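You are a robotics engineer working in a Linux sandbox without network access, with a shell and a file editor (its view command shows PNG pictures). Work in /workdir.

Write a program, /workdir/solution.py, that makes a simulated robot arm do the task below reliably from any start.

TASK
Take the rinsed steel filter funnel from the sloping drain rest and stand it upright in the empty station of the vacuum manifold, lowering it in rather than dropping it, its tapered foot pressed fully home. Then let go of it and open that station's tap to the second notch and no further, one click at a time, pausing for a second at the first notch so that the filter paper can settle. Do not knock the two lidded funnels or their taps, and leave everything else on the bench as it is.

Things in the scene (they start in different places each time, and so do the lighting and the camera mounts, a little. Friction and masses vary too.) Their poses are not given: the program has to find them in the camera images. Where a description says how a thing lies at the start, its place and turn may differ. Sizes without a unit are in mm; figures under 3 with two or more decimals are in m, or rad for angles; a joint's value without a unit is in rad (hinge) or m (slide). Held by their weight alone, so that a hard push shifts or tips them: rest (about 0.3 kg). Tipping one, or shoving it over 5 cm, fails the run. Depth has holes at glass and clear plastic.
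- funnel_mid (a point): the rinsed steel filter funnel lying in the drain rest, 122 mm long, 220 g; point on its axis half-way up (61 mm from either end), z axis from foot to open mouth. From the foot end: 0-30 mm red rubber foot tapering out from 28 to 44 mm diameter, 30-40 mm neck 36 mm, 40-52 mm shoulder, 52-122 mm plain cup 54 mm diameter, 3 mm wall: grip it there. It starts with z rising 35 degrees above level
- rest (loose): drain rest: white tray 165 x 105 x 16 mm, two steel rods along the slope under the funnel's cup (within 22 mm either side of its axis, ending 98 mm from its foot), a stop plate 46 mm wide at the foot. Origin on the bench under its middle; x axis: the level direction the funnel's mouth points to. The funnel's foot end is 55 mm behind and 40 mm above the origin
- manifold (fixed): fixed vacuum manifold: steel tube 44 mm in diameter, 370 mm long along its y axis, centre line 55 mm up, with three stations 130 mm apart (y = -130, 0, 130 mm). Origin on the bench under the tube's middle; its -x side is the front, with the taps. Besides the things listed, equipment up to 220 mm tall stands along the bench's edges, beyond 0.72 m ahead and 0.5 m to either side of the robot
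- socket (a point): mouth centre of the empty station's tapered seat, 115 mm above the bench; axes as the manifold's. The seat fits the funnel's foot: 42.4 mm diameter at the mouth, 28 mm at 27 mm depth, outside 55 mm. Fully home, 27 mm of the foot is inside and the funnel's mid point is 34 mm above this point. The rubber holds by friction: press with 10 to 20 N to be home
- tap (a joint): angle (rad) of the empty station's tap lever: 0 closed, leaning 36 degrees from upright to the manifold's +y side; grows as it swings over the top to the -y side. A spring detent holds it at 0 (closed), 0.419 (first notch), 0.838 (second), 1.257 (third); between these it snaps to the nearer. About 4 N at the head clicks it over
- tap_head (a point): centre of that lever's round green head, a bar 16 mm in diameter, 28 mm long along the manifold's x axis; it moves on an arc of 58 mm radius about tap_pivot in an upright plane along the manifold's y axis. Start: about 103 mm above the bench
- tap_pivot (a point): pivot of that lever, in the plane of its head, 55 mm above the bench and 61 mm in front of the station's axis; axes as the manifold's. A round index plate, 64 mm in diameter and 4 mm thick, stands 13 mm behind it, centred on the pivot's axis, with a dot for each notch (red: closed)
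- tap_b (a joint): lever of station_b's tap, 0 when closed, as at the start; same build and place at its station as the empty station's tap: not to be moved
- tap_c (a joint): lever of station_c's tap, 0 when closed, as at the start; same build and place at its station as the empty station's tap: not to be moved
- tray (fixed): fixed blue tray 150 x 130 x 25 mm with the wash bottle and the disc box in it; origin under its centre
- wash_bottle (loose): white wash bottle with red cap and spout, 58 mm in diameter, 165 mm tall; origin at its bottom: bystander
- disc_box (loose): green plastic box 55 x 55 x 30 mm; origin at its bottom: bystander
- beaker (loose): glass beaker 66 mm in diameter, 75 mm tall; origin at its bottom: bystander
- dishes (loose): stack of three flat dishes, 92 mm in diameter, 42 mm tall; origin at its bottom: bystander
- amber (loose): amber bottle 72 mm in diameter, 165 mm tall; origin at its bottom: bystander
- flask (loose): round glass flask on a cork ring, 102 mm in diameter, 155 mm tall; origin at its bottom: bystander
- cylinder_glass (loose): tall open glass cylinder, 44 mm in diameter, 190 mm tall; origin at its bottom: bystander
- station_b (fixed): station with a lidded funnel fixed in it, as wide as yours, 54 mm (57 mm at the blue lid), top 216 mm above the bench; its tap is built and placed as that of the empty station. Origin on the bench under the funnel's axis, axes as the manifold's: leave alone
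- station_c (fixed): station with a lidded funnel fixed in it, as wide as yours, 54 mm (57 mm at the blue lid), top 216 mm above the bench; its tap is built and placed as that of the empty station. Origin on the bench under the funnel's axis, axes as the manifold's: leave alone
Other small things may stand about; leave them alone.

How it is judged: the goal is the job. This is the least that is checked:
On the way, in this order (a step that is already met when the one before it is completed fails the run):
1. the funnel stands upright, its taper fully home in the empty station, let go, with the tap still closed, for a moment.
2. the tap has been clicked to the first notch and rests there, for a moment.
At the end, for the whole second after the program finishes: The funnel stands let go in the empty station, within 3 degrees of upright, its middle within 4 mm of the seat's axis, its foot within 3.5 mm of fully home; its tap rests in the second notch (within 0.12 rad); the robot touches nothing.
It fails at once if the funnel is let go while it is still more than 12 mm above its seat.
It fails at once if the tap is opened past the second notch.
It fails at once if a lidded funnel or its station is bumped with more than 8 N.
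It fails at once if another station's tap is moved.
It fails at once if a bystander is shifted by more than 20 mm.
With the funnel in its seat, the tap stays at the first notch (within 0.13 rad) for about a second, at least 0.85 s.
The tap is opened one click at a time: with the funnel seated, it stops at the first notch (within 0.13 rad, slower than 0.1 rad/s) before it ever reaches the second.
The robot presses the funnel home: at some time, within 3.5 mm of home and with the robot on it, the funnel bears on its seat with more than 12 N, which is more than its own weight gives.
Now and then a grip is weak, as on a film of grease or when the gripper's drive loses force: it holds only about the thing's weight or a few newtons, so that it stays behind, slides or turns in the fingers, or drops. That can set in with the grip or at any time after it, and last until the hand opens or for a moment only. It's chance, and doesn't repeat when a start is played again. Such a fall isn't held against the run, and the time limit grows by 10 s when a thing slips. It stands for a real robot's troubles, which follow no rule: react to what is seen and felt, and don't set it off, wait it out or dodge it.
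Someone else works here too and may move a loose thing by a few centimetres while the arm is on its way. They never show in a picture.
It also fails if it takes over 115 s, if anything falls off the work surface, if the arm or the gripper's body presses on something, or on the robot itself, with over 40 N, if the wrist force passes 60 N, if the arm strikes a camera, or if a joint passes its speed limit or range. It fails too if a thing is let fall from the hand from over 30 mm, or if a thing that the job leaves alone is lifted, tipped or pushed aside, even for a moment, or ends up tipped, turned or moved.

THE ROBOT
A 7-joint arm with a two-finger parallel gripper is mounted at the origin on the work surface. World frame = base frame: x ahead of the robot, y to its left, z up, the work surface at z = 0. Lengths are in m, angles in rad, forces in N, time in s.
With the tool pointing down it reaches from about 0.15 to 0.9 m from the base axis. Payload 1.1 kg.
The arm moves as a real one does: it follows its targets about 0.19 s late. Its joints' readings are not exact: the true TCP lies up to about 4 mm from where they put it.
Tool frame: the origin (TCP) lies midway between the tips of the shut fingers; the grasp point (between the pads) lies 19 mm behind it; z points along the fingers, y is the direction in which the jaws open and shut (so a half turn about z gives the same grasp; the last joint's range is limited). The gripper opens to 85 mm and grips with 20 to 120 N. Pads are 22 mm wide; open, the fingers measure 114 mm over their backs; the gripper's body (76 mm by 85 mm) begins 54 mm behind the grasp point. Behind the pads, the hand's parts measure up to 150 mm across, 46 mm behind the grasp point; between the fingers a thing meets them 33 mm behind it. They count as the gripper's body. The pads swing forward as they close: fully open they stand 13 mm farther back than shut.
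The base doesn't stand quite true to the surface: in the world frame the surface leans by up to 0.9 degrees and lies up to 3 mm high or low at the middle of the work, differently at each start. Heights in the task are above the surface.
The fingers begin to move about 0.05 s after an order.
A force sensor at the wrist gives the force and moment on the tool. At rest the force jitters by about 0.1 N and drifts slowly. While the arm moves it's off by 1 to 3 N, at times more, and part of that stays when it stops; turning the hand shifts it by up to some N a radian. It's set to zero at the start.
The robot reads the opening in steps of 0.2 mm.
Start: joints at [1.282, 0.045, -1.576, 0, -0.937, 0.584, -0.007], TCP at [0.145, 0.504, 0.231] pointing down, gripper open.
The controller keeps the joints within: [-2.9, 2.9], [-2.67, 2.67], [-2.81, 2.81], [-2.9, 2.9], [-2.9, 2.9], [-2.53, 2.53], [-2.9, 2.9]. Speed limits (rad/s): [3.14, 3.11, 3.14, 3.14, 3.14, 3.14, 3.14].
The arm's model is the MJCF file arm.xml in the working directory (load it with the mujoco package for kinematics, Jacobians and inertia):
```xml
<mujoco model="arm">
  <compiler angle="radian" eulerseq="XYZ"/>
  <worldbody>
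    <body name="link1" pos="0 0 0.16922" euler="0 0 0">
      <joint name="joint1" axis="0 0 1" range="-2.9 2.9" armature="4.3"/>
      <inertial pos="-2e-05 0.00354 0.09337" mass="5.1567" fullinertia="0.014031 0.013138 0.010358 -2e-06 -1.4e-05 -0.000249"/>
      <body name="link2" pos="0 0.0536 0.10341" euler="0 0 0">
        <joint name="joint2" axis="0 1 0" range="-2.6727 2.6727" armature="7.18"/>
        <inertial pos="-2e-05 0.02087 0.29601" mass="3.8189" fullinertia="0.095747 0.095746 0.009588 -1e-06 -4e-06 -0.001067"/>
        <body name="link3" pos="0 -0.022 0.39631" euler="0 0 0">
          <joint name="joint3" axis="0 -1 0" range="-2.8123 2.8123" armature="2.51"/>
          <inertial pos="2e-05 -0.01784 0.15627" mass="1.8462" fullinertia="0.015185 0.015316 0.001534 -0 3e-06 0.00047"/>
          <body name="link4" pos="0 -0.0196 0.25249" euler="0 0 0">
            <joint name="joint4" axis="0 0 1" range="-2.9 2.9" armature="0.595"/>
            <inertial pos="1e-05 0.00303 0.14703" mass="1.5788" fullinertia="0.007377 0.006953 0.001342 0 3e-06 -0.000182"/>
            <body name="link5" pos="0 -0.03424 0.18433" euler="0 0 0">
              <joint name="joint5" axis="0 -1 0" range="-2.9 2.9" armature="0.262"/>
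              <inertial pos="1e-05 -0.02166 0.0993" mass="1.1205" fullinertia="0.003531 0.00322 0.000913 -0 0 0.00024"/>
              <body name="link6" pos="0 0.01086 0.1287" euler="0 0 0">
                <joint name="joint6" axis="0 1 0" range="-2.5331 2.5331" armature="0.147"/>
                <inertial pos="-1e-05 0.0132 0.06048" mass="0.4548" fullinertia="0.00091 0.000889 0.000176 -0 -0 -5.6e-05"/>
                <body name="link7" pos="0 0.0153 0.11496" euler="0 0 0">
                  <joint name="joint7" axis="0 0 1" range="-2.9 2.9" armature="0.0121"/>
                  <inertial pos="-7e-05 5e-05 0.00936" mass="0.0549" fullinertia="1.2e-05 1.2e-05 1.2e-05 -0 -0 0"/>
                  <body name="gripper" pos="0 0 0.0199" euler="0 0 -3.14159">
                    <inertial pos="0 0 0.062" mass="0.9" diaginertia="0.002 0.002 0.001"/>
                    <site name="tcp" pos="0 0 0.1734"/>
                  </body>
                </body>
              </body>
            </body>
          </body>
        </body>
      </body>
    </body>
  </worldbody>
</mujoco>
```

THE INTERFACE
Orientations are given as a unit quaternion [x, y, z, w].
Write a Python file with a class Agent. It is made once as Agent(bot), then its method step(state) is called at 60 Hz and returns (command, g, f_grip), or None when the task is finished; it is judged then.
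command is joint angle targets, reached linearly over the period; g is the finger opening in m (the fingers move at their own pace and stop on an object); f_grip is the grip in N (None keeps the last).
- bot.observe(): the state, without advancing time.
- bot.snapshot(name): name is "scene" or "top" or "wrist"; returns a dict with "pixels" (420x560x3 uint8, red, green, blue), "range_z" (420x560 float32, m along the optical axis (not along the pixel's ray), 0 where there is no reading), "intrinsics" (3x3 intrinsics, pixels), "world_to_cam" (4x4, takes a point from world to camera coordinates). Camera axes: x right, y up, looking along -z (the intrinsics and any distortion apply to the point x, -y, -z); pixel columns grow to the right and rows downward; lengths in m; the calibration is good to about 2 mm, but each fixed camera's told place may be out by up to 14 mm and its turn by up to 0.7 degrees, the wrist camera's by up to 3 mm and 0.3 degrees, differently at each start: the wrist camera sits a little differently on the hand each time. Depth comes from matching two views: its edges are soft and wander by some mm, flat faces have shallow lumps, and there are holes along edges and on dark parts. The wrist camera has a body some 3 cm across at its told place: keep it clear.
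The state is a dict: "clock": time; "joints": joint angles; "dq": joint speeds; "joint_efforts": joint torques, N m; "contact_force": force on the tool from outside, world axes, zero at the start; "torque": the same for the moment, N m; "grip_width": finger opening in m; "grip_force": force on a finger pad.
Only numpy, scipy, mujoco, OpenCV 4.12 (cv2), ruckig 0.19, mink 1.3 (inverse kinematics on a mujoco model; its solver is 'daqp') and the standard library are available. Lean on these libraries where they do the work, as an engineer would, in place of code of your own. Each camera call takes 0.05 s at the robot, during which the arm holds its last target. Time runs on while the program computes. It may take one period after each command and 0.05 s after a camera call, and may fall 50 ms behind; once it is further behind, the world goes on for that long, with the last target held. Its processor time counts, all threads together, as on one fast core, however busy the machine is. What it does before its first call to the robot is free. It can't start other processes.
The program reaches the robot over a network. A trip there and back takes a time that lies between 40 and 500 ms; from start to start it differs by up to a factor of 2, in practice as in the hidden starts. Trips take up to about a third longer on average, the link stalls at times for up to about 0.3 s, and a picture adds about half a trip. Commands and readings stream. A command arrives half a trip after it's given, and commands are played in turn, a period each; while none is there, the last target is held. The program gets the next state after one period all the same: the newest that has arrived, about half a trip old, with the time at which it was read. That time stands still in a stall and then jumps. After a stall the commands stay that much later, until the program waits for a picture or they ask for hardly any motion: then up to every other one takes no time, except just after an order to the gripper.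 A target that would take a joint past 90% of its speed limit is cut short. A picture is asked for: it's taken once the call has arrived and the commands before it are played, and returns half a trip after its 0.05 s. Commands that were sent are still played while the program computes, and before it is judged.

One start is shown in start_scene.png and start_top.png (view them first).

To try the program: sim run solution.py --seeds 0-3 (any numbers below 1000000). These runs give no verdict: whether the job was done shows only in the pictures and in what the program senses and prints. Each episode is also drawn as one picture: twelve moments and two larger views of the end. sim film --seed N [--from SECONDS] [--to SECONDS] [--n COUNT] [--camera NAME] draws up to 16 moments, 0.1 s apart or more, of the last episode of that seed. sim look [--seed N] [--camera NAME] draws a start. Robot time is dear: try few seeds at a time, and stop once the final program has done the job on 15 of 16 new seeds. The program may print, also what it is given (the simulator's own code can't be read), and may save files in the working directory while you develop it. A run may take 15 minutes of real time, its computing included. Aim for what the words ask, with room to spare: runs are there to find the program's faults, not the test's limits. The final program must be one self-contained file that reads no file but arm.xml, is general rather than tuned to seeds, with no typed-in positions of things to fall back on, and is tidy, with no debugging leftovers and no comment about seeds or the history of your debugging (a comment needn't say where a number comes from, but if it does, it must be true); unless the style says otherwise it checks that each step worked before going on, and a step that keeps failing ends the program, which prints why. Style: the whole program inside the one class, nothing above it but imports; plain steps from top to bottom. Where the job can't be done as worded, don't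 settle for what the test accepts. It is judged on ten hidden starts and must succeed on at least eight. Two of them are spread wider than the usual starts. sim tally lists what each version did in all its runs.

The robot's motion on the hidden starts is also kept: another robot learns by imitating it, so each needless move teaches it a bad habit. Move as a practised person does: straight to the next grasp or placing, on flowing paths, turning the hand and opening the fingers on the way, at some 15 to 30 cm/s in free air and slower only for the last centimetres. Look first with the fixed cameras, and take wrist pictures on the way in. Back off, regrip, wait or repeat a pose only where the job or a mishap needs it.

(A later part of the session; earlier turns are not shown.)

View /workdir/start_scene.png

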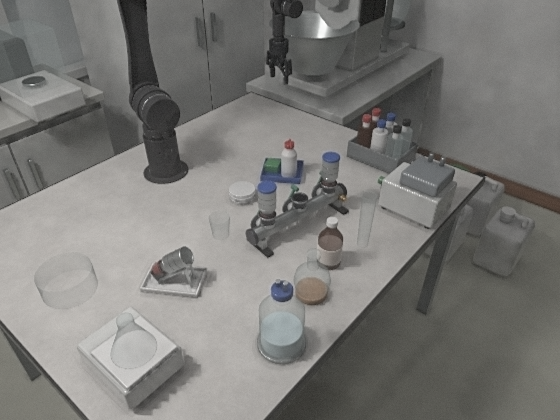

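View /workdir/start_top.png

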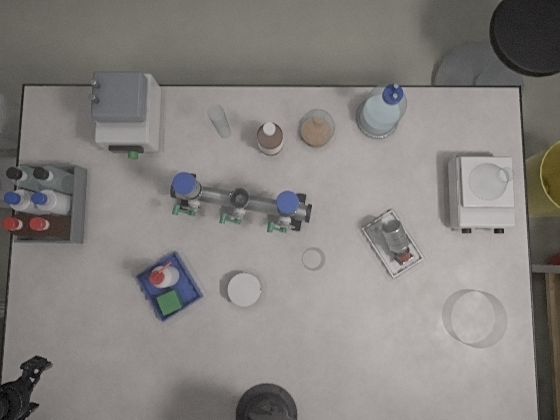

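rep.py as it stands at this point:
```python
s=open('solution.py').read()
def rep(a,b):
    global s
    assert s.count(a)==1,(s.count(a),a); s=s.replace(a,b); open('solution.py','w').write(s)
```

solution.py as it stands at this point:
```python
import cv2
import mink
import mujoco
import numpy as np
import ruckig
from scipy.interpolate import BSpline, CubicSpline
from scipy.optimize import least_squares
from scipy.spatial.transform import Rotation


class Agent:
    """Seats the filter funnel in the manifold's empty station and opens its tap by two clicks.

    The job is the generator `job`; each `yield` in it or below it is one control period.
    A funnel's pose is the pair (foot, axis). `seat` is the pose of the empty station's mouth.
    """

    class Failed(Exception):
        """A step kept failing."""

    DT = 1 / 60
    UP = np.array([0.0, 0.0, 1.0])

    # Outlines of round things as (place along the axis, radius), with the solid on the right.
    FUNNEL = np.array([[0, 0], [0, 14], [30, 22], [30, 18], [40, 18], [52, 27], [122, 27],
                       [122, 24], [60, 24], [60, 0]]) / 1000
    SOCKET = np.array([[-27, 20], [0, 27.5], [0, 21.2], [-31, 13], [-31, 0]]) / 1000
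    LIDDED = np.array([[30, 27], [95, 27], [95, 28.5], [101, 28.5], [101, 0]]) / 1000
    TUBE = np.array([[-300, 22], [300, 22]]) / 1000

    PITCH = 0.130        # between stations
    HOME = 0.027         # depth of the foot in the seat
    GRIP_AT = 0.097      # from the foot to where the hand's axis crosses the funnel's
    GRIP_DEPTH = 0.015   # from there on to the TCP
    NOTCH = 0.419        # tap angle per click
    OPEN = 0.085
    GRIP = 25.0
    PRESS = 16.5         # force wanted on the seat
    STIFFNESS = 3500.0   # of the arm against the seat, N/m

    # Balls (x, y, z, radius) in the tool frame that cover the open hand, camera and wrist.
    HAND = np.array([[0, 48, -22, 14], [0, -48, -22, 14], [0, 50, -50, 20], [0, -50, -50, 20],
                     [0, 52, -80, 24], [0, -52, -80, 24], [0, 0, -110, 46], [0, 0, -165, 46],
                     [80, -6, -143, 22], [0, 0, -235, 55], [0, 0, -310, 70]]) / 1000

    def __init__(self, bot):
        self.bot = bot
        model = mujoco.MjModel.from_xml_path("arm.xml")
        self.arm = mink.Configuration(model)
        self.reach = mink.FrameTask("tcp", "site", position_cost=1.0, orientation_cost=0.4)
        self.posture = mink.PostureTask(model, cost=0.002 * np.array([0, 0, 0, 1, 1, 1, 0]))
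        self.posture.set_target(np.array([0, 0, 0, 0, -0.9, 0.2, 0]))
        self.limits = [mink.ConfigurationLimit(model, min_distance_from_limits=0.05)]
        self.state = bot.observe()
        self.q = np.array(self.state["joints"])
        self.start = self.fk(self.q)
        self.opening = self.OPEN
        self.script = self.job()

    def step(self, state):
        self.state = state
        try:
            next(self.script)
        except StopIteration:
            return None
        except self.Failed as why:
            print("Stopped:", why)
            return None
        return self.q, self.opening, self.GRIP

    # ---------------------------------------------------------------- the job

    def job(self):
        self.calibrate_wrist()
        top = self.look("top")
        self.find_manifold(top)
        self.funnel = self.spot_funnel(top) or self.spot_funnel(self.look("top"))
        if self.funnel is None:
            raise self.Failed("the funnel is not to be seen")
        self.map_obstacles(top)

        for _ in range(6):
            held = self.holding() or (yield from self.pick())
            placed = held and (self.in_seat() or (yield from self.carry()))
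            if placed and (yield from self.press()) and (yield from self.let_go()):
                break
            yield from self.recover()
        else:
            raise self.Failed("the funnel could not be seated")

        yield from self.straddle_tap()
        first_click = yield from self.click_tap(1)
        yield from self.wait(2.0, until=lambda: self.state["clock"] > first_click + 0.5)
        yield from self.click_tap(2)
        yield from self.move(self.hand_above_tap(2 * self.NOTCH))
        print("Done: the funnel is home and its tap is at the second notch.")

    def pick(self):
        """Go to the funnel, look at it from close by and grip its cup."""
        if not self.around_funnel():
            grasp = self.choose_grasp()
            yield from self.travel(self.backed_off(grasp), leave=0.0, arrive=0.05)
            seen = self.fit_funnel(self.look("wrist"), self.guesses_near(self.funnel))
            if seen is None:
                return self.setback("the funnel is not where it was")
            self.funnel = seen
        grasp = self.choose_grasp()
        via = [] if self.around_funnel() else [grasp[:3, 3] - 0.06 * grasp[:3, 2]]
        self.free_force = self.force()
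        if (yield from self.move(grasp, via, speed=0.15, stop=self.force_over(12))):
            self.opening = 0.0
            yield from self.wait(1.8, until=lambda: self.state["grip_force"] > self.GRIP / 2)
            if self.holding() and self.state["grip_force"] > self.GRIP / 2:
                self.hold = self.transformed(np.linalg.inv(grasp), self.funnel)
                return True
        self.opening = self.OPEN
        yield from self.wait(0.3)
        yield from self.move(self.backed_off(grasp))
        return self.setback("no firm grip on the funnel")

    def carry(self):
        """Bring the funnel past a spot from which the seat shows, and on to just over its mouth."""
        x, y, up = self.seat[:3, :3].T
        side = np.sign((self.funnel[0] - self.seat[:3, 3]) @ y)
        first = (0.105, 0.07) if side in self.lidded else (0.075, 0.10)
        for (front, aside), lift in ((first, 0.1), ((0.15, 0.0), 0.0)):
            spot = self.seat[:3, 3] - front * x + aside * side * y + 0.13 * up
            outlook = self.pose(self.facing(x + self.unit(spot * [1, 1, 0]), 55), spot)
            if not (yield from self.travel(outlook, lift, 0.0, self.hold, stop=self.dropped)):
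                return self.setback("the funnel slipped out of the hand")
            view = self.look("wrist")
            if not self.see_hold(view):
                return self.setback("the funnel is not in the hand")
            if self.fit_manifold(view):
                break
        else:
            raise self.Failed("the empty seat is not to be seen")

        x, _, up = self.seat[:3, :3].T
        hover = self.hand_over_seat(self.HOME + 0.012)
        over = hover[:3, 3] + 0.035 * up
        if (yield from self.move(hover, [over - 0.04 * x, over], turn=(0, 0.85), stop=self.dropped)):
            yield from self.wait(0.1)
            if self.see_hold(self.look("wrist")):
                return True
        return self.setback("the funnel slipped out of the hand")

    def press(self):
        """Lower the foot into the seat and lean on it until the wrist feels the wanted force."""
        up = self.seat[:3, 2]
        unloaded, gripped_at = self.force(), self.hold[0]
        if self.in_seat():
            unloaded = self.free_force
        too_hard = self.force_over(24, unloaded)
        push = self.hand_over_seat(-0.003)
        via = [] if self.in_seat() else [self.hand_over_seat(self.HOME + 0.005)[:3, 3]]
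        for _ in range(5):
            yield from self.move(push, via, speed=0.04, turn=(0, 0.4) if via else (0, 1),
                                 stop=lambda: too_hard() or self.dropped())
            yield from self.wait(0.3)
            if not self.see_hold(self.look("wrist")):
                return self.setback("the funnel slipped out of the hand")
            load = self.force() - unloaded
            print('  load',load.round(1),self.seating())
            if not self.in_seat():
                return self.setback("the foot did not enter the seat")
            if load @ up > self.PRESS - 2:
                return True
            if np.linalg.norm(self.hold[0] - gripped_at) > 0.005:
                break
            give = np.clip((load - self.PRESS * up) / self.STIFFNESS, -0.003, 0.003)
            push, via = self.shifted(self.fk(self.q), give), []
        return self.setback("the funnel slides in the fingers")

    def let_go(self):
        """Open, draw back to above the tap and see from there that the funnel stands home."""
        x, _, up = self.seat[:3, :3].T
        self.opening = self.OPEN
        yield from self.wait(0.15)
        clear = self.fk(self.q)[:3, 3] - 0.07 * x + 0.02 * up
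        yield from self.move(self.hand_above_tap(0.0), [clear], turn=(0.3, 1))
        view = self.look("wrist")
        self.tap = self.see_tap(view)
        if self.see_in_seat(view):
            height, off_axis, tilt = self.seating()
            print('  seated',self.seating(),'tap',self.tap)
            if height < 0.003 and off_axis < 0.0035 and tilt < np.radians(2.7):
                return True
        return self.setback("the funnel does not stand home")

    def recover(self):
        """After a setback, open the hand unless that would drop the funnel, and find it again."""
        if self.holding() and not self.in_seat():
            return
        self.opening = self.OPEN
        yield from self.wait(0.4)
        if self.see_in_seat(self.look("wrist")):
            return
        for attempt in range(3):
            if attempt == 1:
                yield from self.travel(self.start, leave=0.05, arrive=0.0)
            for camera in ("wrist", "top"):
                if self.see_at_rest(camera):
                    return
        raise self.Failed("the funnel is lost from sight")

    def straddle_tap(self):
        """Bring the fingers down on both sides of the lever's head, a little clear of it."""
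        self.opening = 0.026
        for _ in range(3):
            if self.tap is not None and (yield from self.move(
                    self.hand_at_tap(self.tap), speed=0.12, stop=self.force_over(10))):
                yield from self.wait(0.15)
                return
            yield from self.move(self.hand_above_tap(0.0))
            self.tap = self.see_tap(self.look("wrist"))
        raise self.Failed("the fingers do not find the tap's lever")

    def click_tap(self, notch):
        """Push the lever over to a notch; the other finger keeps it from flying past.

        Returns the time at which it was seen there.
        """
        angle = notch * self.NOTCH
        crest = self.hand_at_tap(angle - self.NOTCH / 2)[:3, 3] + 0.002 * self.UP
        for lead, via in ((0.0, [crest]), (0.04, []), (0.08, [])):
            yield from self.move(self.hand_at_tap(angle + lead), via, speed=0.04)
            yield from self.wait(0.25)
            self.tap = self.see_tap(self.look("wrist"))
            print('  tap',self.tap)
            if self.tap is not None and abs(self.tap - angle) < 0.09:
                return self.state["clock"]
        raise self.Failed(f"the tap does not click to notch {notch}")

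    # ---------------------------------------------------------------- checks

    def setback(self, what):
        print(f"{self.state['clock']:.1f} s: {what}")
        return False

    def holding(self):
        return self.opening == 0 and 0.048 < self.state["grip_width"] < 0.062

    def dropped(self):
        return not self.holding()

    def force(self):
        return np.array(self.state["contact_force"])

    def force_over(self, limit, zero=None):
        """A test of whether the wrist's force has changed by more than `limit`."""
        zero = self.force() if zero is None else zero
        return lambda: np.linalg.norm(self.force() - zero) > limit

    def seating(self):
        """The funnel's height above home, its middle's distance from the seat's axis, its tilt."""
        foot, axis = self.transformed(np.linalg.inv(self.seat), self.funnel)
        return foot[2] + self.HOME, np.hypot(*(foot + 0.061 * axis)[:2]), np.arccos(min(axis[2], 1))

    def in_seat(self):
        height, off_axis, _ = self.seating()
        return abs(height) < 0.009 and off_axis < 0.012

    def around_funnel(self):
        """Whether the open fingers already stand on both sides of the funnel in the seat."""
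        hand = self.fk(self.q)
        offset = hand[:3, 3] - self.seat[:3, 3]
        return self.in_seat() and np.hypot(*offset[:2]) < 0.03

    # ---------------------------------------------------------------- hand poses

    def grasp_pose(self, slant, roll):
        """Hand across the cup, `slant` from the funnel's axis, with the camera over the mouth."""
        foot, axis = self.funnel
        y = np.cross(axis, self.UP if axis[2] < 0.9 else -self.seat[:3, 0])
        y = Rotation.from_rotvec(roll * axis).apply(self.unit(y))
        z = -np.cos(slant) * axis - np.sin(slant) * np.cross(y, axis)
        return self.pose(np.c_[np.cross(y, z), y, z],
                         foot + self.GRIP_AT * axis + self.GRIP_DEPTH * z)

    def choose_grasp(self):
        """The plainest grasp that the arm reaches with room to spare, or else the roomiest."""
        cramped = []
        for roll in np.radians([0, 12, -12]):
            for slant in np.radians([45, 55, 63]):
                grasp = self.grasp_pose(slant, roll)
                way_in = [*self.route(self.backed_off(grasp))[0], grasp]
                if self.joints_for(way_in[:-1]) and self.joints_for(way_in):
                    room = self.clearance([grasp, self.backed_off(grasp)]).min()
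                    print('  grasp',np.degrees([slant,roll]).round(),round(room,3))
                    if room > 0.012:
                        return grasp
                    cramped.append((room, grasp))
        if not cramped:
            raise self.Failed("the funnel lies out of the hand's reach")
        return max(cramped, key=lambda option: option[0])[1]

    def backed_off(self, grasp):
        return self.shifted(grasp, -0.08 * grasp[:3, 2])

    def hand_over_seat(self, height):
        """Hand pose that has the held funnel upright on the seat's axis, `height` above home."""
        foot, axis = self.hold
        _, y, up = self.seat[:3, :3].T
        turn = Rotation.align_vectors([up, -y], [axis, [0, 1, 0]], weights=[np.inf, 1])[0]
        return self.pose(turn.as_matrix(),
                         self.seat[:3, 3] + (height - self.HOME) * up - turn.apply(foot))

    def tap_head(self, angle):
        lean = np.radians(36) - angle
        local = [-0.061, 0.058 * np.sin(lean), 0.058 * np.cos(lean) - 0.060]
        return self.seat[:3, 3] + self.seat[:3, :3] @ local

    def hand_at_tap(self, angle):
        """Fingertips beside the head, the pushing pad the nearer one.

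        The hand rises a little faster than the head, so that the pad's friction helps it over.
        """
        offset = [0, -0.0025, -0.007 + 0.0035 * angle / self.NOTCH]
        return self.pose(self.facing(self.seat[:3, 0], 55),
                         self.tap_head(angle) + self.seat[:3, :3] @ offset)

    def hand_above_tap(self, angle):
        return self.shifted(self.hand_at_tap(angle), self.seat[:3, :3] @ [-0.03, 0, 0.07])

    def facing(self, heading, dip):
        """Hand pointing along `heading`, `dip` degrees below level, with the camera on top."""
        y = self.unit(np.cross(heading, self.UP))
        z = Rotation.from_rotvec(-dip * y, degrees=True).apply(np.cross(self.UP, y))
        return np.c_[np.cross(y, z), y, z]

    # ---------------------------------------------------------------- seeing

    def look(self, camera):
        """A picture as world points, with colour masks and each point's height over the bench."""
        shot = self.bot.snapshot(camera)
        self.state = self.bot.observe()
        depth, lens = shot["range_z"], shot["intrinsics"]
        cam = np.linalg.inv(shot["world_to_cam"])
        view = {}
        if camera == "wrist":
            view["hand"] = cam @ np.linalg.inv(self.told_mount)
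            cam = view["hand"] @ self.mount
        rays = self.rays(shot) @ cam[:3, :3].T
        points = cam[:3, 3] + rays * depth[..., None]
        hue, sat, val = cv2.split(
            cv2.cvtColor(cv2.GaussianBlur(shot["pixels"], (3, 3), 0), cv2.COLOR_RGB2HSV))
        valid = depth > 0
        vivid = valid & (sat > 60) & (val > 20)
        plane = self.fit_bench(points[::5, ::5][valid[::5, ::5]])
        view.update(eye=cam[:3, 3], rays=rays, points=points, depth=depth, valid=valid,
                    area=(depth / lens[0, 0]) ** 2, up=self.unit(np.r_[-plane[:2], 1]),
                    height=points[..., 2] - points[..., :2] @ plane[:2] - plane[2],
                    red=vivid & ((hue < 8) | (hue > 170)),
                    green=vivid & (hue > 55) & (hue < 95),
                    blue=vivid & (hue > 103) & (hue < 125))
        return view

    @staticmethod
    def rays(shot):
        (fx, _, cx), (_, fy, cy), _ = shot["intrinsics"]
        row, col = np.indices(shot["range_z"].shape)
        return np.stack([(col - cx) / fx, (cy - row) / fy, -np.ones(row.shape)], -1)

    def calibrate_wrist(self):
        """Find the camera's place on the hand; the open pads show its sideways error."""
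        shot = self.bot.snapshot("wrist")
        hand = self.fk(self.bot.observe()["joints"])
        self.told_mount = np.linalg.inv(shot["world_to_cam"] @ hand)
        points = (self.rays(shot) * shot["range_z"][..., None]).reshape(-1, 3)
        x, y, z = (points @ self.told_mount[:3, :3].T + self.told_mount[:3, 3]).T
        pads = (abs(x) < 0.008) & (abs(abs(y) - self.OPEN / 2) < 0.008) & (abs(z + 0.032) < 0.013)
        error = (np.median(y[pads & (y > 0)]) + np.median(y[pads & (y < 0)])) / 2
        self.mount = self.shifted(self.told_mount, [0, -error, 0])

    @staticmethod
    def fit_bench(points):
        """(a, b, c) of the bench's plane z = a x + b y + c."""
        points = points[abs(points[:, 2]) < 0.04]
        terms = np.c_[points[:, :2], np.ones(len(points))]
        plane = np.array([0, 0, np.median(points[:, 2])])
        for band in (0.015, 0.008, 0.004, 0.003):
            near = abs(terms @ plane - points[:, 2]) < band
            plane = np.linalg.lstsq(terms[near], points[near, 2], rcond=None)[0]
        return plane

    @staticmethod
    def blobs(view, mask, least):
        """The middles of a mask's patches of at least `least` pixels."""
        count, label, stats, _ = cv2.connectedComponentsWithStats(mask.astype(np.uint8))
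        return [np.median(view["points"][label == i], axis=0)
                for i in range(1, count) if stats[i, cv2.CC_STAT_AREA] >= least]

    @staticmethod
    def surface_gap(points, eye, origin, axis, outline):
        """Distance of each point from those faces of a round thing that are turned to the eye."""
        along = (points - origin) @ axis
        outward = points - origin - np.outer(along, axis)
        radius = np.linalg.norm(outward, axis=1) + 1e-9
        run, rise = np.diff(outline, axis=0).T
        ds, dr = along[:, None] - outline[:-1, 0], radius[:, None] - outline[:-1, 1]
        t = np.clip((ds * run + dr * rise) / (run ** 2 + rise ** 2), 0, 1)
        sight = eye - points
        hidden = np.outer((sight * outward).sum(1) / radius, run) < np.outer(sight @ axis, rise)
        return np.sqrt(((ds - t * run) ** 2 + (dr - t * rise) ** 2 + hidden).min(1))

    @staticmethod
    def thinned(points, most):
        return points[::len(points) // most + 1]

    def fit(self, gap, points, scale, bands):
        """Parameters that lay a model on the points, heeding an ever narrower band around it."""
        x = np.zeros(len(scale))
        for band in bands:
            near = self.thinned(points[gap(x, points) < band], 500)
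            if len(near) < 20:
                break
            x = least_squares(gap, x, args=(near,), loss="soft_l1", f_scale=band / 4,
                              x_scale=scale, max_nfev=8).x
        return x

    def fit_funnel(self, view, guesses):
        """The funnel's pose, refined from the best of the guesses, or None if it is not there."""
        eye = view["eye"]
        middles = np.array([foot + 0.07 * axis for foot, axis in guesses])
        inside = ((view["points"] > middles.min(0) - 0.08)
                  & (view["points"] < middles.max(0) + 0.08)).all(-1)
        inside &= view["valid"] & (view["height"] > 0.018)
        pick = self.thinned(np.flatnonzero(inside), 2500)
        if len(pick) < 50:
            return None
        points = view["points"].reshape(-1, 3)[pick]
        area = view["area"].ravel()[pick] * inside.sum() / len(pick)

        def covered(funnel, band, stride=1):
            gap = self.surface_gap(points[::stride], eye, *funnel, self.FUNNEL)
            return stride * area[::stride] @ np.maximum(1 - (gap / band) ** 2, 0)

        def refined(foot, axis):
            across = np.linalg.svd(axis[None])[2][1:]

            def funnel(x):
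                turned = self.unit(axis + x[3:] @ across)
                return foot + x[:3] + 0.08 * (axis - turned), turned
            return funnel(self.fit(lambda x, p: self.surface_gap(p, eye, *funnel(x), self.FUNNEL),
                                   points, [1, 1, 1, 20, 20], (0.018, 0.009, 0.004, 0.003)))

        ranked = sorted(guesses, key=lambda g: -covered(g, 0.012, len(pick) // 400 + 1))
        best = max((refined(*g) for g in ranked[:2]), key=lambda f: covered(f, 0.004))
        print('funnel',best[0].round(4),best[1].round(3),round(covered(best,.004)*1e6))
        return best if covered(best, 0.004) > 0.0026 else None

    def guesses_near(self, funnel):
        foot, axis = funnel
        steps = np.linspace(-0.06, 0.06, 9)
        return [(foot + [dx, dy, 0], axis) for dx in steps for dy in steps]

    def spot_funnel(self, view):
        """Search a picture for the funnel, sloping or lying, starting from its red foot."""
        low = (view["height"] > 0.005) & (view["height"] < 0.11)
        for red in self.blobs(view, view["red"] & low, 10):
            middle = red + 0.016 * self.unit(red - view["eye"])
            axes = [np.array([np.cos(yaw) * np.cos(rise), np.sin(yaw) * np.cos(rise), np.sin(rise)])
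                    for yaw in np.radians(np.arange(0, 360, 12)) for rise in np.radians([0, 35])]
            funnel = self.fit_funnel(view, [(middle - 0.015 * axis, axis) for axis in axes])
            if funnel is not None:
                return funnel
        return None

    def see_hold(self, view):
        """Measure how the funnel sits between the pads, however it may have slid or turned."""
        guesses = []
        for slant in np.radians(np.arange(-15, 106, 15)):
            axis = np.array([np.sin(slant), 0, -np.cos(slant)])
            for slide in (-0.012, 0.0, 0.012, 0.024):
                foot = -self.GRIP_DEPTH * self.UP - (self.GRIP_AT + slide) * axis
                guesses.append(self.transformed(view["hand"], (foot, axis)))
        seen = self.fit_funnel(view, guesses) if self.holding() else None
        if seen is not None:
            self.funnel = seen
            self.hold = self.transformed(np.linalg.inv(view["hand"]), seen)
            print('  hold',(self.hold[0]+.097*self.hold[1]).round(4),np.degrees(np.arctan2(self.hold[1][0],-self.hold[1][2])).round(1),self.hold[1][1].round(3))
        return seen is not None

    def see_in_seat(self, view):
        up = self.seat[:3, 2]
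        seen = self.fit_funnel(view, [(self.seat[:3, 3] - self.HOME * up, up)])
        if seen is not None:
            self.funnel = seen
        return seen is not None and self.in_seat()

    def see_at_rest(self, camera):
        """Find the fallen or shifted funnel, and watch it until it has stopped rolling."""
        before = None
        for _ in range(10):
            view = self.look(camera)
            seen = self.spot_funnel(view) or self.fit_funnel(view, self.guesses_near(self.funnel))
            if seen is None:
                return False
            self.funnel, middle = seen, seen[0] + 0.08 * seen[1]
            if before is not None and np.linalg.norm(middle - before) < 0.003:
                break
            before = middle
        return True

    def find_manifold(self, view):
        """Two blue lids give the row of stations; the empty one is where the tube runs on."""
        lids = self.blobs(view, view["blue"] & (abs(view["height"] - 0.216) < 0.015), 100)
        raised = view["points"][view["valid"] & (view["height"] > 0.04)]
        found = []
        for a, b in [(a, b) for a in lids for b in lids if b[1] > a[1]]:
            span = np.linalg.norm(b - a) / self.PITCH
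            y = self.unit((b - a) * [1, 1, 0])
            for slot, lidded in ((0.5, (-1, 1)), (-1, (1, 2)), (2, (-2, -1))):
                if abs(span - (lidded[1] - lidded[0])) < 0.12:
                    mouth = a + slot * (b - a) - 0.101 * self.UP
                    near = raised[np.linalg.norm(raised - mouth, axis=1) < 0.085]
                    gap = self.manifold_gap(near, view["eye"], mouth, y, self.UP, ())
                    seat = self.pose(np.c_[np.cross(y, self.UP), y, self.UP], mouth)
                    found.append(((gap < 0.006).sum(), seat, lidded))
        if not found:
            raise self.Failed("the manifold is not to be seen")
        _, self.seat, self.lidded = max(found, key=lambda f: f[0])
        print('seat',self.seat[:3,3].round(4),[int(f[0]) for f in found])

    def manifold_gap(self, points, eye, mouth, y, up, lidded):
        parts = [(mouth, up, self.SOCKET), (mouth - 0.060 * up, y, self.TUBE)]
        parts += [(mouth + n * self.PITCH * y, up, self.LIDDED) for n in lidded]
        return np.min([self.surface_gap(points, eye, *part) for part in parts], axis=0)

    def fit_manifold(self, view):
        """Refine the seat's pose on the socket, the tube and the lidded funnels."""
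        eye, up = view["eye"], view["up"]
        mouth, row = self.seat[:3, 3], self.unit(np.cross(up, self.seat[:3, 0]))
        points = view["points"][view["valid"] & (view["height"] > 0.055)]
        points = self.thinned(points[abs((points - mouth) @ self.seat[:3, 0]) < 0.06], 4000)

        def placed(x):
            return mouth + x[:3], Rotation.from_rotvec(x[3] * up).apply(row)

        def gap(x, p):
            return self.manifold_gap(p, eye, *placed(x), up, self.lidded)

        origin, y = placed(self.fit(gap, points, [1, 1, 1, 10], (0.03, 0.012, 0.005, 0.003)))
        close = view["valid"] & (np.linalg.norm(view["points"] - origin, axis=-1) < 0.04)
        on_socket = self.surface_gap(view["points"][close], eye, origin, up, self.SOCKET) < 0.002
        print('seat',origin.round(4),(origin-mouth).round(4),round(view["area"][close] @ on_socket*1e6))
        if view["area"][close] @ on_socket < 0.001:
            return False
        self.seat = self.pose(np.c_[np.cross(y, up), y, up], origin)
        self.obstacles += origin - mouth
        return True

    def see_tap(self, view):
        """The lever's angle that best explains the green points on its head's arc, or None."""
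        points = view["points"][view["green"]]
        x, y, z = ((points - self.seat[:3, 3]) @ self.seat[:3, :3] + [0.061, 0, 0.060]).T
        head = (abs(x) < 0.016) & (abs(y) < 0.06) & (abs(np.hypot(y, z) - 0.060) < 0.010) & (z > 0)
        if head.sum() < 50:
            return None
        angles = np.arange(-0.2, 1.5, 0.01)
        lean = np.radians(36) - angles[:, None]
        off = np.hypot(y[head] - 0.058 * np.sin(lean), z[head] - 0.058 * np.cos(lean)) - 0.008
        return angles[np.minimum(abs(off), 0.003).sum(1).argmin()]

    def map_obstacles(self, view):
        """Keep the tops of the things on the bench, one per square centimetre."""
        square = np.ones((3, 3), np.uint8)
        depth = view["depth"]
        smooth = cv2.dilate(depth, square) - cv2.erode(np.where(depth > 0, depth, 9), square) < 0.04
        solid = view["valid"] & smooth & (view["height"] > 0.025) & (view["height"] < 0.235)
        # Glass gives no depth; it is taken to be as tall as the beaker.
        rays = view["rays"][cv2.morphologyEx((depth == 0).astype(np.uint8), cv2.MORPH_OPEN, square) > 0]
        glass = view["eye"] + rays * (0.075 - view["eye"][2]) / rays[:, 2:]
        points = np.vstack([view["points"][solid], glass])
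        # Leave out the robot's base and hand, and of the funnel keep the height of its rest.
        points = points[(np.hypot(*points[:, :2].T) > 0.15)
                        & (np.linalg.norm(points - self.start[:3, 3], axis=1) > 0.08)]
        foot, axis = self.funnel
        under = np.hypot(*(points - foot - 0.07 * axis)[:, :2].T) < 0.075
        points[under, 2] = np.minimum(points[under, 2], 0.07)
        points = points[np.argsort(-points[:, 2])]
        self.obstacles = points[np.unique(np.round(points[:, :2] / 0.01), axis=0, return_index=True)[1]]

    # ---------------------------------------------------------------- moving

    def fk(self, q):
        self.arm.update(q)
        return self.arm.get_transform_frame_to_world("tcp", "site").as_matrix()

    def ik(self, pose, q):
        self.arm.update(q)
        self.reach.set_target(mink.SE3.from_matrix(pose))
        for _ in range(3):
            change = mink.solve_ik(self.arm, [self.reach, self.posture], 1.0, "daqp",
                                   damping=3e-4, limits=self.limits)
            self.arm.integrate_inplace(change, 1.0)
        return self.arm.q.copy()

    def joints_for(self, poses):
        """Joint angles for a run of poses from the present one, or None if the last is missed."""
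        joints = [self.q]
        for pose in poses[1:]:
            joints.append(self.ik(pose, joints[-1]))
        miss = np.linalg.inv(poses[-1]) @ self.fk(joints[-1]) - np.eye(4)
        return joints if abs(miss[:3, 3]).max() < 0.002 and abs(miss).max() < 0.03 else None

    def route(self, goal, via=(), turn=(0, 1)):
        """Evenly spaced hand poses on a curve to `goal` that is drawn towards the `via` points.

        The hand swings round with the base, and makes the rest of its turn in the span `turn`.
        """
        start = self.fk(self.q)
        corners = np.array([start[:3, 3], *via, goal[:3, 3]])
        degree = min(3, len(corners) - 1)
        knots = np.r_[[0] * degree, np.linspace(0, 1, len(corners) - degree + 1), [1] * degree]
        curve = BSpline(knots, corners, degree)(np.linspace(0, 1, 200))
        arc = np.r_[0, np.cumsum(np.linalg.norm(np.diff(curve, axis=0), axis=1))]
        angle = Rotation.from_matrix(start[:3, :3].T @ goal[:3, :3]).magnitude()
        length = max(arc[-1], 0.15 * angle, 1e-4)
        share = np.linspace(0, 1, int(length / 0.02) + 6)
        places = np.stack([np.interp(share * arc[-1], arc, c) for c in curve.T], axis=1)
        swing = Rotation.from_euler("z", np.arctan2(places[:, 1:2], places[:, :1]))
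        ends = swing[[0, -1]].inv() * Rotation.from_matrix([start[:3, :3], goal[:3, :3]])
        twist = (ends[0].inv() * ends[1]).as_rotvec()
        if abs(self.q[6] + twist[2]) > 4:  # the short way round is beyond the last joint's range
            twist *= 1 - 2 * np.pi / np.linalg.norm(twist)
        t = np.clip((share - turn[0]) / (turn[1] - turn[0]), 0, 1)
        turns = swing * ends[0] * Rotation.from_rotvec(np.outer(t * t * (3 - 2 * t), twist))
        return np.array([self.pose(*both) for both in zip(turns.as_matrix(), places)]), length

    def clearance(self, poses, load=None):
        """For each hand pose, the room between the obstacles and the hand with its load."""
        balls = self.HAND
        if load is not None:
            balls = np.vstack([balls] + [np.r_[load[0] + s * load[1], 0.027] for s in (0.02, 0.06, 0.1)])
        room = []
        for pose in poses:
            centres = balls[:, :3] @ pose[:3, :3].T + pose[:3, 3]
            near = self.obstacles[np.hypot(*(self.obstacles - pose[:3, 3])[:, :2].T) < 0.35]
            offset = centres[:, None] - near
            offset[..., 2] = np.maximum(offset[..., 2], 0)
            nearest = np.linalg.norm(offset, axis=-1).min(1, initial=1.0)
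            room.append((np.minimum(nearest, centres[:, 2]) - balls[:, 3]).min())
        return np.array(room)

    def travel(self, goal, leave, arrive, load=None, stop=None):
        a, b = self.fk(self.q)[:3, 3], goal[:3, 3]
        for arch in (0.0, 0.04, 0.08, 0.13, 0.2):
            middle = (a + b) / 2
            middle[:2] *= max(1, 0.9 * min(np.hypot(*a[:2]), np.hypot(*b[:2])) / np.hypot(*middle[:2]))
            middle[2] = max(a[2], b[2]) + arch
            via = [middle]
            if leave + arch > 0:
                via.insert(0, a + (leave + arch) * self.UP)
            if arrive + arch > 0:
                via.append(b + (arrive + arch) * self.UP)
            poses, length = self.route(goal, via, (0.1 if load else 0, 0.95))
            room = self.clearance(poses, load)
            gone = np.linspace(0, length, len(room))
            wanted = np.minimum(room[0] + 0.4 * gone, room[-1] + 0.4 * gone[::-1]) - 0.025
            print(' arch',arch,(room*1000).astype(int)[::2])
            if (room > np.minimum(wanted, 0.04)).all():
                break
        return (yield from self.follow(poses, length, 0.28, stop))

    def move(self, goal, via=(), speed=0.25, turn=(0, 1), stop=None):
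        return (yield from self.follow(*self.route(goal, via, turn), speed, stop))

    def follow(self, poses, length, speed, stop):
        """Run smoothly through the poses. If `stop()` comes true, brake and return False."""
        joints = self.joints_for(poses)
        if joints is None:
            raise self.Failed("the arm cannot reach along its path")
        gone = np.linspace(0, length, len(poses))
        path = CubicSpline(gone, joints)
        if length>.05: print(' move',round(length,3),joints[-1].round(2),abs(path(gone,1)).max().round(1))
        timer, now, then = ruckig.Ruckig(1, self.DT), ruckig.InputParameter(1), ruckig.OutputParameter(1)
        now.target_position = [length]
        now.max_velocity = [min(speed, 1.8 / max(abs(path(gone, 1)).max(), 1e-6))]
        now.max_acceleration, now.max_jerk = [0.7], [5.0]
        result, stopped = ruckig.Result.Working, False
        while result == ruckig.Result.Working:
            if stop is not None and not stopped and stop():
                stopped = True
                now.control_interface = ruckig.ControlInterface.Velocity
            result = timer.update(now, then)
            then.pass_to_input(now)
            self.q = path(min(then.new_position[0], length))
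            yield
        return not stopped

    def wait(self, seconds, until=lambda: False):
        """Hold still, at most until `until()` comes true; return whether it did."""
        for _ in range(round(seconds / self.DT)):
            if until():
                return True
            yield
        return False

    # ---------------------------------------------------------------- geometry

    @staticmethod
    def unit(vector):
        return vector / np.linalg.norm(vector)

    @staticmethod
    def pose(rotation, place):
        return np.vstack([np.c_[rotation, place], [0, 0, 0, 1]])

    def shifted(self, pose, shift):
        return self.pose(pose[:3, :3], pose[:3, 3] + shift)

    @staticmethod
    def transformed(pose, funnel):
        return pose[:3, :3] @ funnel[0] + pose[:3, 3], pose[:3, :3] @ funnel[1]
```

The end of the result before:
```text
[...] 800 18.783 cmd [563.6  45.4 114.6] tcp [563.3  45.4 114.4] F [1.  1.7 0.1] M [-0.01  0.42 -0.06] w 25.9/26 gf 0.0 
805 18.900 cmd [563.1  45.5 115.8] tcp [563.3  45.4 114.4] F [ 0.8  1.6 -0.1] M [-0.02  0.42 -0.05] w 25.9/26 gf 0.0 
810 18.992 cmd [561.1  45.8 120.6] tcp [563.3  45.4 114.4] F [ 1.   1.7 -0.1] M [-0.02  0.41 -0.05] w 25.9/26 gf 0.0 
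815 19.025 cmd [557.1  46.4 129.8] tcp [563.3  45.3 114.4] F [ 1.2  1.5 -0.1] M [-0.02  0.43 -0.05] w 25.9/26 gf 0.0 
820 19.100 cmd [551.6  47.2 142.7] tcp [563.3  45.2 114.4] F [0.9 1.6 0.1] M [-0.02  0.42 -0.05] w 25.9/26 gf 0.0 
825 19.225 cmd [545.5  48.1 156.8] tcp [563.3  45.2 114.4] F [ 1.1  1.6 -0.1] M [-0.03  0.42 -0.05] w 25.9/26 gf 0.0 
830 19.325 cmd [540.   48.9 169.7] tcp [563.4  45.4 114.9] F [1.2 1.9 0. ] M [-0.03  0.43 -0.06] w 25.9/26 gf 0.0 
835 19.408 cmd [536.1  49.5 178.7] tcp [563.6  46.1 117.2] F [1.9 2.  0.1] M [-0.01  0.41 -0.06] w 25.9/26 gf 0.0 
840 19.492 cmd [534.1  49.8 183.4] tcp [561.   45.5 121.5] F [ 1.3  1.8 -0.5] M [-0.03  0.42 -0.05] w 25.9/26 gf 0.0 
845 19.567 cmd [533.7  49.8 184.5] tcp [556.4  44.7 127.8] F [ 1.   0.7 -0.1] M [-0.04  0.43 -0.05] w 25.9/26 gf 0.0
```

```bash
cd /workdir; python - <<'E'
from rep import *
rep("self.hand_over_seat(-0.003)","self.hand_over_seat(-0.004)")
rep("load = self.force() - unloaded\n","load = (self.force() - unloaded) @ up\n")
rep("if load @ up > self.PRESS - 2:","if load > self.PRESS - 2:")
rep("np.clip((load - self.PRESS * up) / self.STIFFNESS, -0.003, 0.003)","up * max((load - self.PRESS) / self.STIFFNESS, -0.003)")
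rep("3500.0","4000.0")
rep("first_click + 0.5","first_click + 0.3")
rep("self.force_over(24, unloaded)","self.force_over(26, unloaded)")
E
cat > fault.py <<'E'

_Log=Agent
class Agent(_Log):
    _n=None; _in=None; _k=0
    def carry(s):
        s._in='carry'; s._k=0; r=yield from super().carry(); s._in=None; return r
    def press(s):
        s._in='press'; s._k=0; r=yield from super().press(); s._in=None; return r
    def step(s,st):
        r=super().step(st); s._k+=1
        if s._n is None and s._in==WHERE and s._k>=TICK: s._n=LAST; print('FAULT',st['clock'])
        if r is not None and s._n:
            s._n-=1
            if r[1]>0: s._n=0
            else: return r[0],WIDTH,r[2]
        return r
E
mkf(){ (cat solution.py devtail.py; echo "WHERE,TICK,LAST,WIDTH=$2"; cat fault.py) > $1; }
mv data/r_* old
mkf fa.py "'carry',0,45,0.058"; mkf fb.py "'carry',70,20,0.06"; mkf fc.py "'press',55,9999,0.0555"
F='^     move\|drawn\|arch'
sim run fa.py --seeds 15 | grep -v "$F";  sim run fb.py --seeds 16-17 | grep -v "$F"; sim run fc.py --seeds 18 | grep -v "$F"
```

```text
seed 15: ran (29.59 s, 0.83 s of it while the program computed)
  peaks (forces smoothed over 0.04 s; joint_speed as a share of its limit): {'wrist_N': 19.81, 'joint_speed': 0.29}
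  printed:
    seat [ 0.6874 -0.0906  0.1122] [679]
    funnel [ 0.3498 -0.3354  0.0326] [ 0.792 -0.219  0.569] 3678
      grasp [45.  0.] 0.021
     143 145 137 136 130 128 119 109  91]
    funnel [ 0.3448 -0.3411  0.0361] [ 0.794 -0.227  0.564] 3464
      grasp [45.  0.] 0.019
    FAULT 6.9
    8.7 s: the funnel slipped out of the hand
    funnel [ 0.6796 -0.0976  0.0808] [ 0.068 -0.012  0.998] 575
    funnel [ 0.4048 -0.2811  0.0361] [ 0.794 -0.227  0.564] 0
    funnel [ 0.3513 -0.3338  0.032 ] [ 0.781 -0.243  0.575] 3800
    funnel [ 0.351  -0.3356  0.0309] [ 0.784 -0.224  0.579] 3597
      grasp [45.  0.] 0.021
    funnel [ 0.3451 -0.3409  0.036 ] [ 0.792 -0.229  0.566] 3447
      grasp [45.  0.] 0.019
    funnel [ 0.542  -0.1446  0.1617] [ 0.168 -0.034  0.985] 3605
      hold [ 0.0008  0.0001 -0.014 ] 44.8 0.001
    seat [ 0.6846 -0.0987  0.1115] [-0.0028 -0.0081 -0.0006] 2189
    funnel [ 0.6845 -0.0988  0.1287] [ 0.006 -0.015  1.   ] 3627
      hold [ 0.0007  0.0001 -0.0139] 44.9 -0.002
    funnel [ 0.6844 -0.0987  0.0854] [ 0.026 -0.02   0.999] 3613
      hold [ 0.0007  0.0001 -0.0142] 46.5 -0.002
      load 17.0 (np.float64(0.0008420856870271533), np.float64(0.0012936909870177647), np.float64(0.021099887317528414))
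    funnel [ 0.6846 -0.0998  0.085 ] [ 0.005 -0.013  1.   ] 3508
      seated (np.float64(0.00046753544497453794), np.float64(0.0012898326738314048), np.float64(0.0034686571394217315)) tap 1.6653345369377348e-16
      tap 0.44000000000000056
      tap 0.850000000000001
    Done: the funnel is home and its tap is at the second notch.
    saved data/r_1799214706.909.pkl
1 run
seed 16: ran (28.81 s, 2.29 s of it while the program computed)
  peaks (forces smoothed over 0.04 s; joint_speed as a share of its limit): {'wrist_N': 12.32, 'joint_speed': 0.53}
  printed:
    seat [0.4895 0.0301 0.1177] [730]
    funnel [ 0.2787 -0.3212  0.044 ] [ 0.791 -0.154  0.593] 3858
      grasp [45.  0.] 0.03
      78  79  74  84 101 124 122 105]
    funnel [ 0.2857 -0.311   0.0481] [ 0.803 -0.169  0.571] 3530
      grasp [45.  0.] 0.03
    FAULT 7.5
    8.7 s: the funnel is not in the hand
    funnel [0.4852 0.0325 0.0851] [0.132 0.061 0.989] 705
    funnel [ 0.3605 -0.1123  0.0308] [ 0.515  0.857 -0.004] 5064
    funnel [ 0.3605 -0.1122  0.0311] [ 0.514  0.858 -0.007] 5055
      grasp [45.  0.] -0.052
      grasp [55.  0.] -0.02
      grasp [63.  0.] -0.014
      grasp [45. 12.] -0.034
      grasp [55. 12.] -0.024
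      grasp [63. 12.] -0.018
      grasp [ 45. -12.] -0.056
      grasp [ 55. -12.] -0.018
      grasp [ 63. -12.] -0.005
    funnel [ 0.3634 -0.1145  0.0348] [ 0.515  0.857 -0.005] 2209
    12.3 s: the funnel is not where it was
    funnel [0.4952 0.0435 0.0864] [-0.126 -0.204  0.971] 776
    funnel [ 0.3639 -0.1148  0.0345] [ 0.511  0.86  -0.002] 2094
    funnel [ 0.3594 -0.1172  0.0319] [0.53  0.848 0.016] 3378
    funnel [ 0.3602 -0.1192  0.0325] [0.512 0.859 0.011] 3470
      grasp [45.  0.] -0.044
      grasp [55.  0.] -0.016
      grasp [63.  0.] -0.01
      grasp [45. 12.] -0.028
      grasp [55. 12.] -0.02
      grasp [63. 12.] -0.023
      grasp [ 45. -12.] -0.052
      grasp [ 55. -12.] -0.015
      grasp [ 63. -12.] -0.002
    funnel [ 0.3638 -0.1147  0.0352] [ 0.51   0.86  -0.011] 2500
    15.4 s: the funnel is not where it was
    funnel [0.4956 0.043  0.0873] [-0.136 -0.167  0.976] 741
    funnel [ 0.3634 -0.1146  0.0346] [ 0.514  0.858 -0.003] 2338
    funnel [ 0.3557 -0.1194  0.0307] [0.557 0.83  0.029] 3454
    funnel [ 0.3577 -0.1167  0.0324] [0.558 0.83  0.005] 3340
    funnel [ 0.3596 -0.1205  0.0329] [0.52  0.854 0.001] 3343
      grasp [45.  0.] -0.045
      grasp [55.  0.] -0.017
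      grasp [63.  0.] -0.012
      grasp [45. 12.] -0.028
      grasp [55. 12.] -0.02
      grasp [63. 12.] -0.022
      grasp [ 45. -12.] -0.055
      grasp [ 55. -12.] -0.016
      grasp [ 63. -12.] -0.002
    funnel [ 0.363  -0.1146  0.0352] [ 0.517  0.856 -0.009] 2487
    18.9 s: the funnel is not where it was
    funnel [0.4938 0.0415 0.0858] [-0.102 -0.151  0.983] 719
    funnel [ 0.3625 -0.1143  0.0348] [ 0.523  0.852 -0.006] 2331
    funnel [ 0.3598 -0.1182  0.0322] [0.53  0.848 0.009] 3344
    funnel [ 0.3597 -0.1181  0.0319] [0.526 0.85  0.015] 3386
      grasp [45.  0.] -0.042
      grasp [55.  0.] -0.017
      grasp [63.  0.] -0.011
      grasp [45. 12.] -0.029
      grasp [55. 12.] -0.02
      grasp [63. 12.] -0.022
      grasp [ 45. -12.] -0.052
      grasp [ 55. -12.] -0.016
      grasp [ 63. -12.] -0.002
    funnel [ 0.3633 -0.1149  0.0351] [ 0.514  0.858 -0.008] 2542
    22.1 s: the funnel is not where it was
    funnel [0.4935 0.0425 0.0878] [-0.025 -0.117  0.993] 790
    funnel [ 0.3634 -0.115   0.0353] [ 0.513  0.858 -0.011] 2442
    funnel [ 0.3585 -0.1186  0.0326] [0.548 0.837 0.007] 3281
    funnel [ 0.3596 -0.1169  0.0338] [ 0.529  0.849 -0.004] 3548
      grasp [45.  0.] -0.044
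      grasp [55.  0.] -0.018
      grasp [63.  0.] -0.011
      grasp [45. 12.] -0.03
      grasp [55. 12.] -0.023
      grasp [63. 12.] -0.021
      grasp [ 45. -12.] -0.055
      grasp [ 55. -12.] -0.02
      grasp [ 63. -12.] -0.003
    funnel [ 0.3638 -0.1149  0.0351] [ 0.509  0.861 -0.008] 2320
    25.3 s: the funnel is not where it was
    funnel [0.4955 0.0438 0.0864] [-0.129 -0.197  0.972] 796
    funnel [ 0.3634 -0.1147  0.0349] [ 0.514  0.858 -0.006] 2241
    funnel [ 0.3616 -0.1183  0.0328] [0.505 0.863 0.002] 3287
    funnel [ 0.3597 -0.1166  0.0316] [0.533 0.846 0.012] 3177
    Stopped: the funnel could not be seated
    saved data/r_1799214778.603.pkl
seed 17: ran (36.67 s, 3.42 s of it while the program computed)
  peaks (forces smoothed over 0.04 s; joint_speed as a share of its limit): {'wrist_N': 12.07, 'joint_speed': 0.27}
  printed:
    seat [0.5785 0.1508 0.1116] [31, 648]
    funnel [0.2211 0.3055 0.0396] [0.728 0.379 0.572] 4089
      grasp [45.  0.] 0.026
    funnel [0.2388 0.2943 0.0463] [0.735 0.353 0.579] 3420
      grasp [45.  0.] 0.026
    FAULT 5.6417
    6.6 s: the funnel is not in the hand
    funnel [0.592  0.1338 0.083 ] [-0.061  0.112  0.992] 460
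    funnel [0.4585 0.2203 0.0119] [ 0.672 -0.26   0.693] 1369
    funnel [0.4446 0.2404 0.0066] [ 0.456 -0.604  0.653] 1181
    funnel [0.2388 0.2793 0.0463] [0.735 0.353 0.579] 32
    funnel [0.2699 0.3121 0.0487] [0.89  0.403 0.215] 268
    funnel [0.4332 0.249  0.0127] [ 0.787 -0.563  0.252] 3474
    funnel [0.4375 0.2498 0.0144] [ 0.747 -0.622  0.234] 3322
    funnel [0.438  0.2509 0.0142] [ 0.744 -0.625  0.237] 3370
      grasp [45.  0.] -0.028
      grasp [55.  0.] -0.022
      grasp [63.  0.] -0.024
      grasp [45. 12.] -0.022
      grasp [55. 12.] -0.013
      grasp [63. 12.] -0.015
      grasp [ 45. -12.] -0.038
      grasp [ 55. -12.] -0.024
      grasp [ 63. -12.] -0.027
    funnel [0.4477 0.237  0.0208] [ 0.74  -0.639  0.212] 1392
    16.3 s: the funnel is not where it was
    funnel [0.5742 0.1434 0.076 ] [0.213 0.33  0.919] 412
    funnel [0.4538 0.2303 0.0234] [ 0.749 -0.63   0.205] 1197
    funnel [0.447  0.2369 0.0207] [ 0.744 -0.634  0.213] 1182
    funnel [0.4366 0.2408 0.0086] [ 0.805 -0.315  0.502] 1556
    funnel [0.4346 0.251  0.0118] [ 0.757 -0.597  0.265] 3262
    funnel [0.4476 0.2481 0.0044] [ 0.354 -0.61   0.709] 1402
    funnel [0.4351 0.2522 0.0123] [ 0.74  -0.624  0.25 ] 3231
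      grasp [45.  0.] -0.025
      grasp [55.  0.] -0.024
      grasp [63.  0.] -0.026
      grasp [45. 12.] -0.018
      grasp [55. 12.] -0.015
      grasp [63. 12.] -0.015
      grasp [ 45. -12.] -0.034
      grasp [ 55. -12.] -0.028
      grasp [ 63. -12.] -0.028
    funnel [0.4457 0.2347 0.0206] [ 0.759 -0.615  0.214] 1394
    20.2 s: the funnel is not where it was
    funnel [0.5853 0.146  0.0861] [-0.016  0.191  0.981] 366
    funnel [0.4566 0.2287 0.0244] [ 0.744 -0.636  0.203] 1266
    funnel [0.4481 0.2368 0.021 ] [ 0.74  -0.639  0.211] 1369
    funnel [0.4402 0.2378 0.003 ] [ 0.654 -0.183  0.734] 1299
    funnel [0.4339 0.2499 0.0119] [ 0.766 -0.593  0.247] 2914
    funnel [0.4463 0.2496 0.0027] [ 0.354 -0.585  0.73 ] 1270
    funnel [0.4349 0.2519 0.0132] [ 0.739 -0.631  0.235] 3128
      grasp [45.  0.] -0.026
      grasp [55.  0.] -0.023
      grasp [63.  0.] -0.026
      grasp [45. 12.] -0.018
      grasp [55. 12.] -0.014
      grasp [63. 12.] -0.015
      grasp [ 45. -12.] -0.035
      grasp [ 55. -12.] -0.028
      grasp [ 63. -12.] -0.03
    funnel [0.4478 0.2367 0.0208] [ 0.74  -0.638  0.213] 1436
    24.2 s: the funnel is not where it was
    funnel [0.5928 0.1475 0.0855] [-0.143  0.165  0.976] 455
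    funnel [0.4566 0.2282 0.024 ] [ 0.747 -0.632  0.207] 1206
    funnel [0.4478 0.237  0.0206] [ 0.739 -0.639  0.214] 1335
    funnel [0.4493 0.2471 0.0034] [ 0.353 -0.575  0.738] 1322
    funnel [0.4368 0.2525 0.0119] [ 0.731 -0.633  0.253] 3261
    funnel [0.4452 0.2472 0.0028] [ 0.369 -0.561  0.742] 1285
    funnel [0.4349 0.2494 0.0124] [ 0.756 -0.6    0.261] 3069
      grasp [45.  0.] -0.026
      grasp [55.  0.] -0.024
      grasp [63.  0.] -0.025
      grasp [45. 12.] -0.019
      grasp [55. 12.] -0.014
      grasp [63. 12.] -0.015
      grasp [ 45. -12.] -0.033
      grasp [ 55. -12.] -0.026
      grasp [ 63. -12.] -0.027
    funnel [0.4476 0.2377 0.0212] [ 0.738 -0.642  0.207] 1297
    28.5 s: the funnel is not where it was
    funnel [0.5854 0.1417 0.0851] [-0.026  0.262  0.965] 350
    funnel [0.4576 0.229  0.0244] [ 0.738 -0.642  0.205] 1187
    funnel [0.4485 0.2369 0.021 ] [ 0.737 -0.641  0.212] 1323
    funnel [0.4475 0.2492 0.0039] [ 0.338 -0.586  0.736] 1251
    funnel [0.4367 0.2514 0.0137] [ 0.742 -0.62   0.255] 3027
    funnel [0.4351 0.251  0.0134] [ 0.753 -0.612  0.242] 3093
      grasp [45.  0.] -0.027
      grasp [55.  0.] -0.024
      grasp [63.  0.] -0.026
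      grasp [45. 12.] -0.02
      grasp [55. 12.] -0.014
      grasp [63. 12.] -0.016
      grasp [ 45. -12.] -0.035
      grasp [ 55. -12.] -0.026
      grasp [ 63. -12.] -0.028
    funnel [0.448  0.237  0.0211] [ 0.739 -0.64   0.21 ] 1334
    32.5 s: the funnel is not where it was
    funnel [0.584  0.1465 0.085 ] [-0.033  0.155  0.987] 348
    funnel [0.4559 0.2297 0.0242] [ 0.743 -0.638  0.202] 1140
    funnel [0.4477 0.2372 0.021 ] [ 0.74  -0.639  0.21 ] 1195
    funnel [0.4373 0.253  0.0135] [ 0.728 -0.643  0.239] 3185
    funnel [0.4348 0.2506 0.0125] [ 0.749 -0.61   0.258] 3140
    Stopped: the funnel could not be seated
    saved data/r_1799214787.499.pkl
2 run
seed 18: ran (26.72 s, 0.79 s of it while the program computed)
  peaks (forces smoothed over 0.04 s; joint_speed as a share of its limit): {'wrist_N': 19.5, 'joint_speed': 0.43}
  printed:
    seat [0.6013 0.0785 0.105 ] [688]
    funnel [0.4973 0.7318 0.0436] [ 0.079 -0.993 -0.082] 652
    funnel [0.3753 0.2708 0.0263] [0.762 0.22  0.61 ] 3765
      grasp [45.  0.] 0.02
    funnel [0.3652 0.2605 0.044 ] [0.787 0.206 0.582] 3419
      grasp [45.  0.] 0.029
    funnel [0.4838 0.1721 0.1509] [0.146 0.003 0.989] 3615
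      hold [ 0.0015  0.     -0.0129] 42.8 0.008
    seat [0.5922 0.0685 0.1182] [-0.0091 -0.01    0.0132] 2192
    funnel [0.5901 0.0685 0.1345] [-0.002 -0.004  1.   ] 3580
      hold [ 0.0014  0.0001 -0.0128] 43.2 0.009
    FAULT 10.5417
    funnel [0.594  0.07   0.0917] [-0.009 -0.011  1.   ] 3622
      hold [ 0.0047 -0.0002 -0.0146] 43.4 0.017
      load 4.1 (np.float64(0.0005046295773945449), np.float64(0.001813356656127402), np.float64(0.008603180060933847))
    funnel [0.5944 0.0701 0.0916] [-0.012 -0.013  1.   ] 3636
      hold [ 0.0076 -0.0002 -0.0169] 43.2 0.019
      load 3.4 (np.float64(0.00039238163788252525), np.float64(0.0019553340353425167), np.float64(0.0104088591886353))
    13.1 s: the funnel slides in the fingers
    funnel [0.594  0.0701 0.0916] [-0.01 -0.01  1.  ] 3632
      grasp [45.  0.] 0.038
    funnel [0.5938 0.0699 0.0915] [ 0.006 -0.012  1.   ] 3557
      hold [ 0.0003  0.0001 -0.0146] 46.4 0.002
      load 13.4 (np.float64(0.00023151325676501813), np.float64(0.002378958129761246), np.float64(0.017776064200895624))
    funnel [0.5944 0.0698 0.0914] [ 0.002 -0.01   1.   ] 3530
      hold [ 0.0003  0.     -0.0145] 46.2 0.002
      load 16.7 (np.float64(0.00015171727409421867), np.float64(0.0027507123560695495), np.float64(0.013361829870796533))
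    funnel [0.593  0.0694 0.0913] [-0.007 -0.003  1.   ] 3167
      seated (np.float64(6.384860220058977e-05), np.float64(0.001043574405040708), np.float64(0.0018861822863415589)) tap 1.6653345369377348e-16
      tap 0.41000000000000053
      tap 0.830000000000001
    Done: the funnel is home and its tap is at the second notch.
    saved data/r_1799214838.489.pkl
1 run
```

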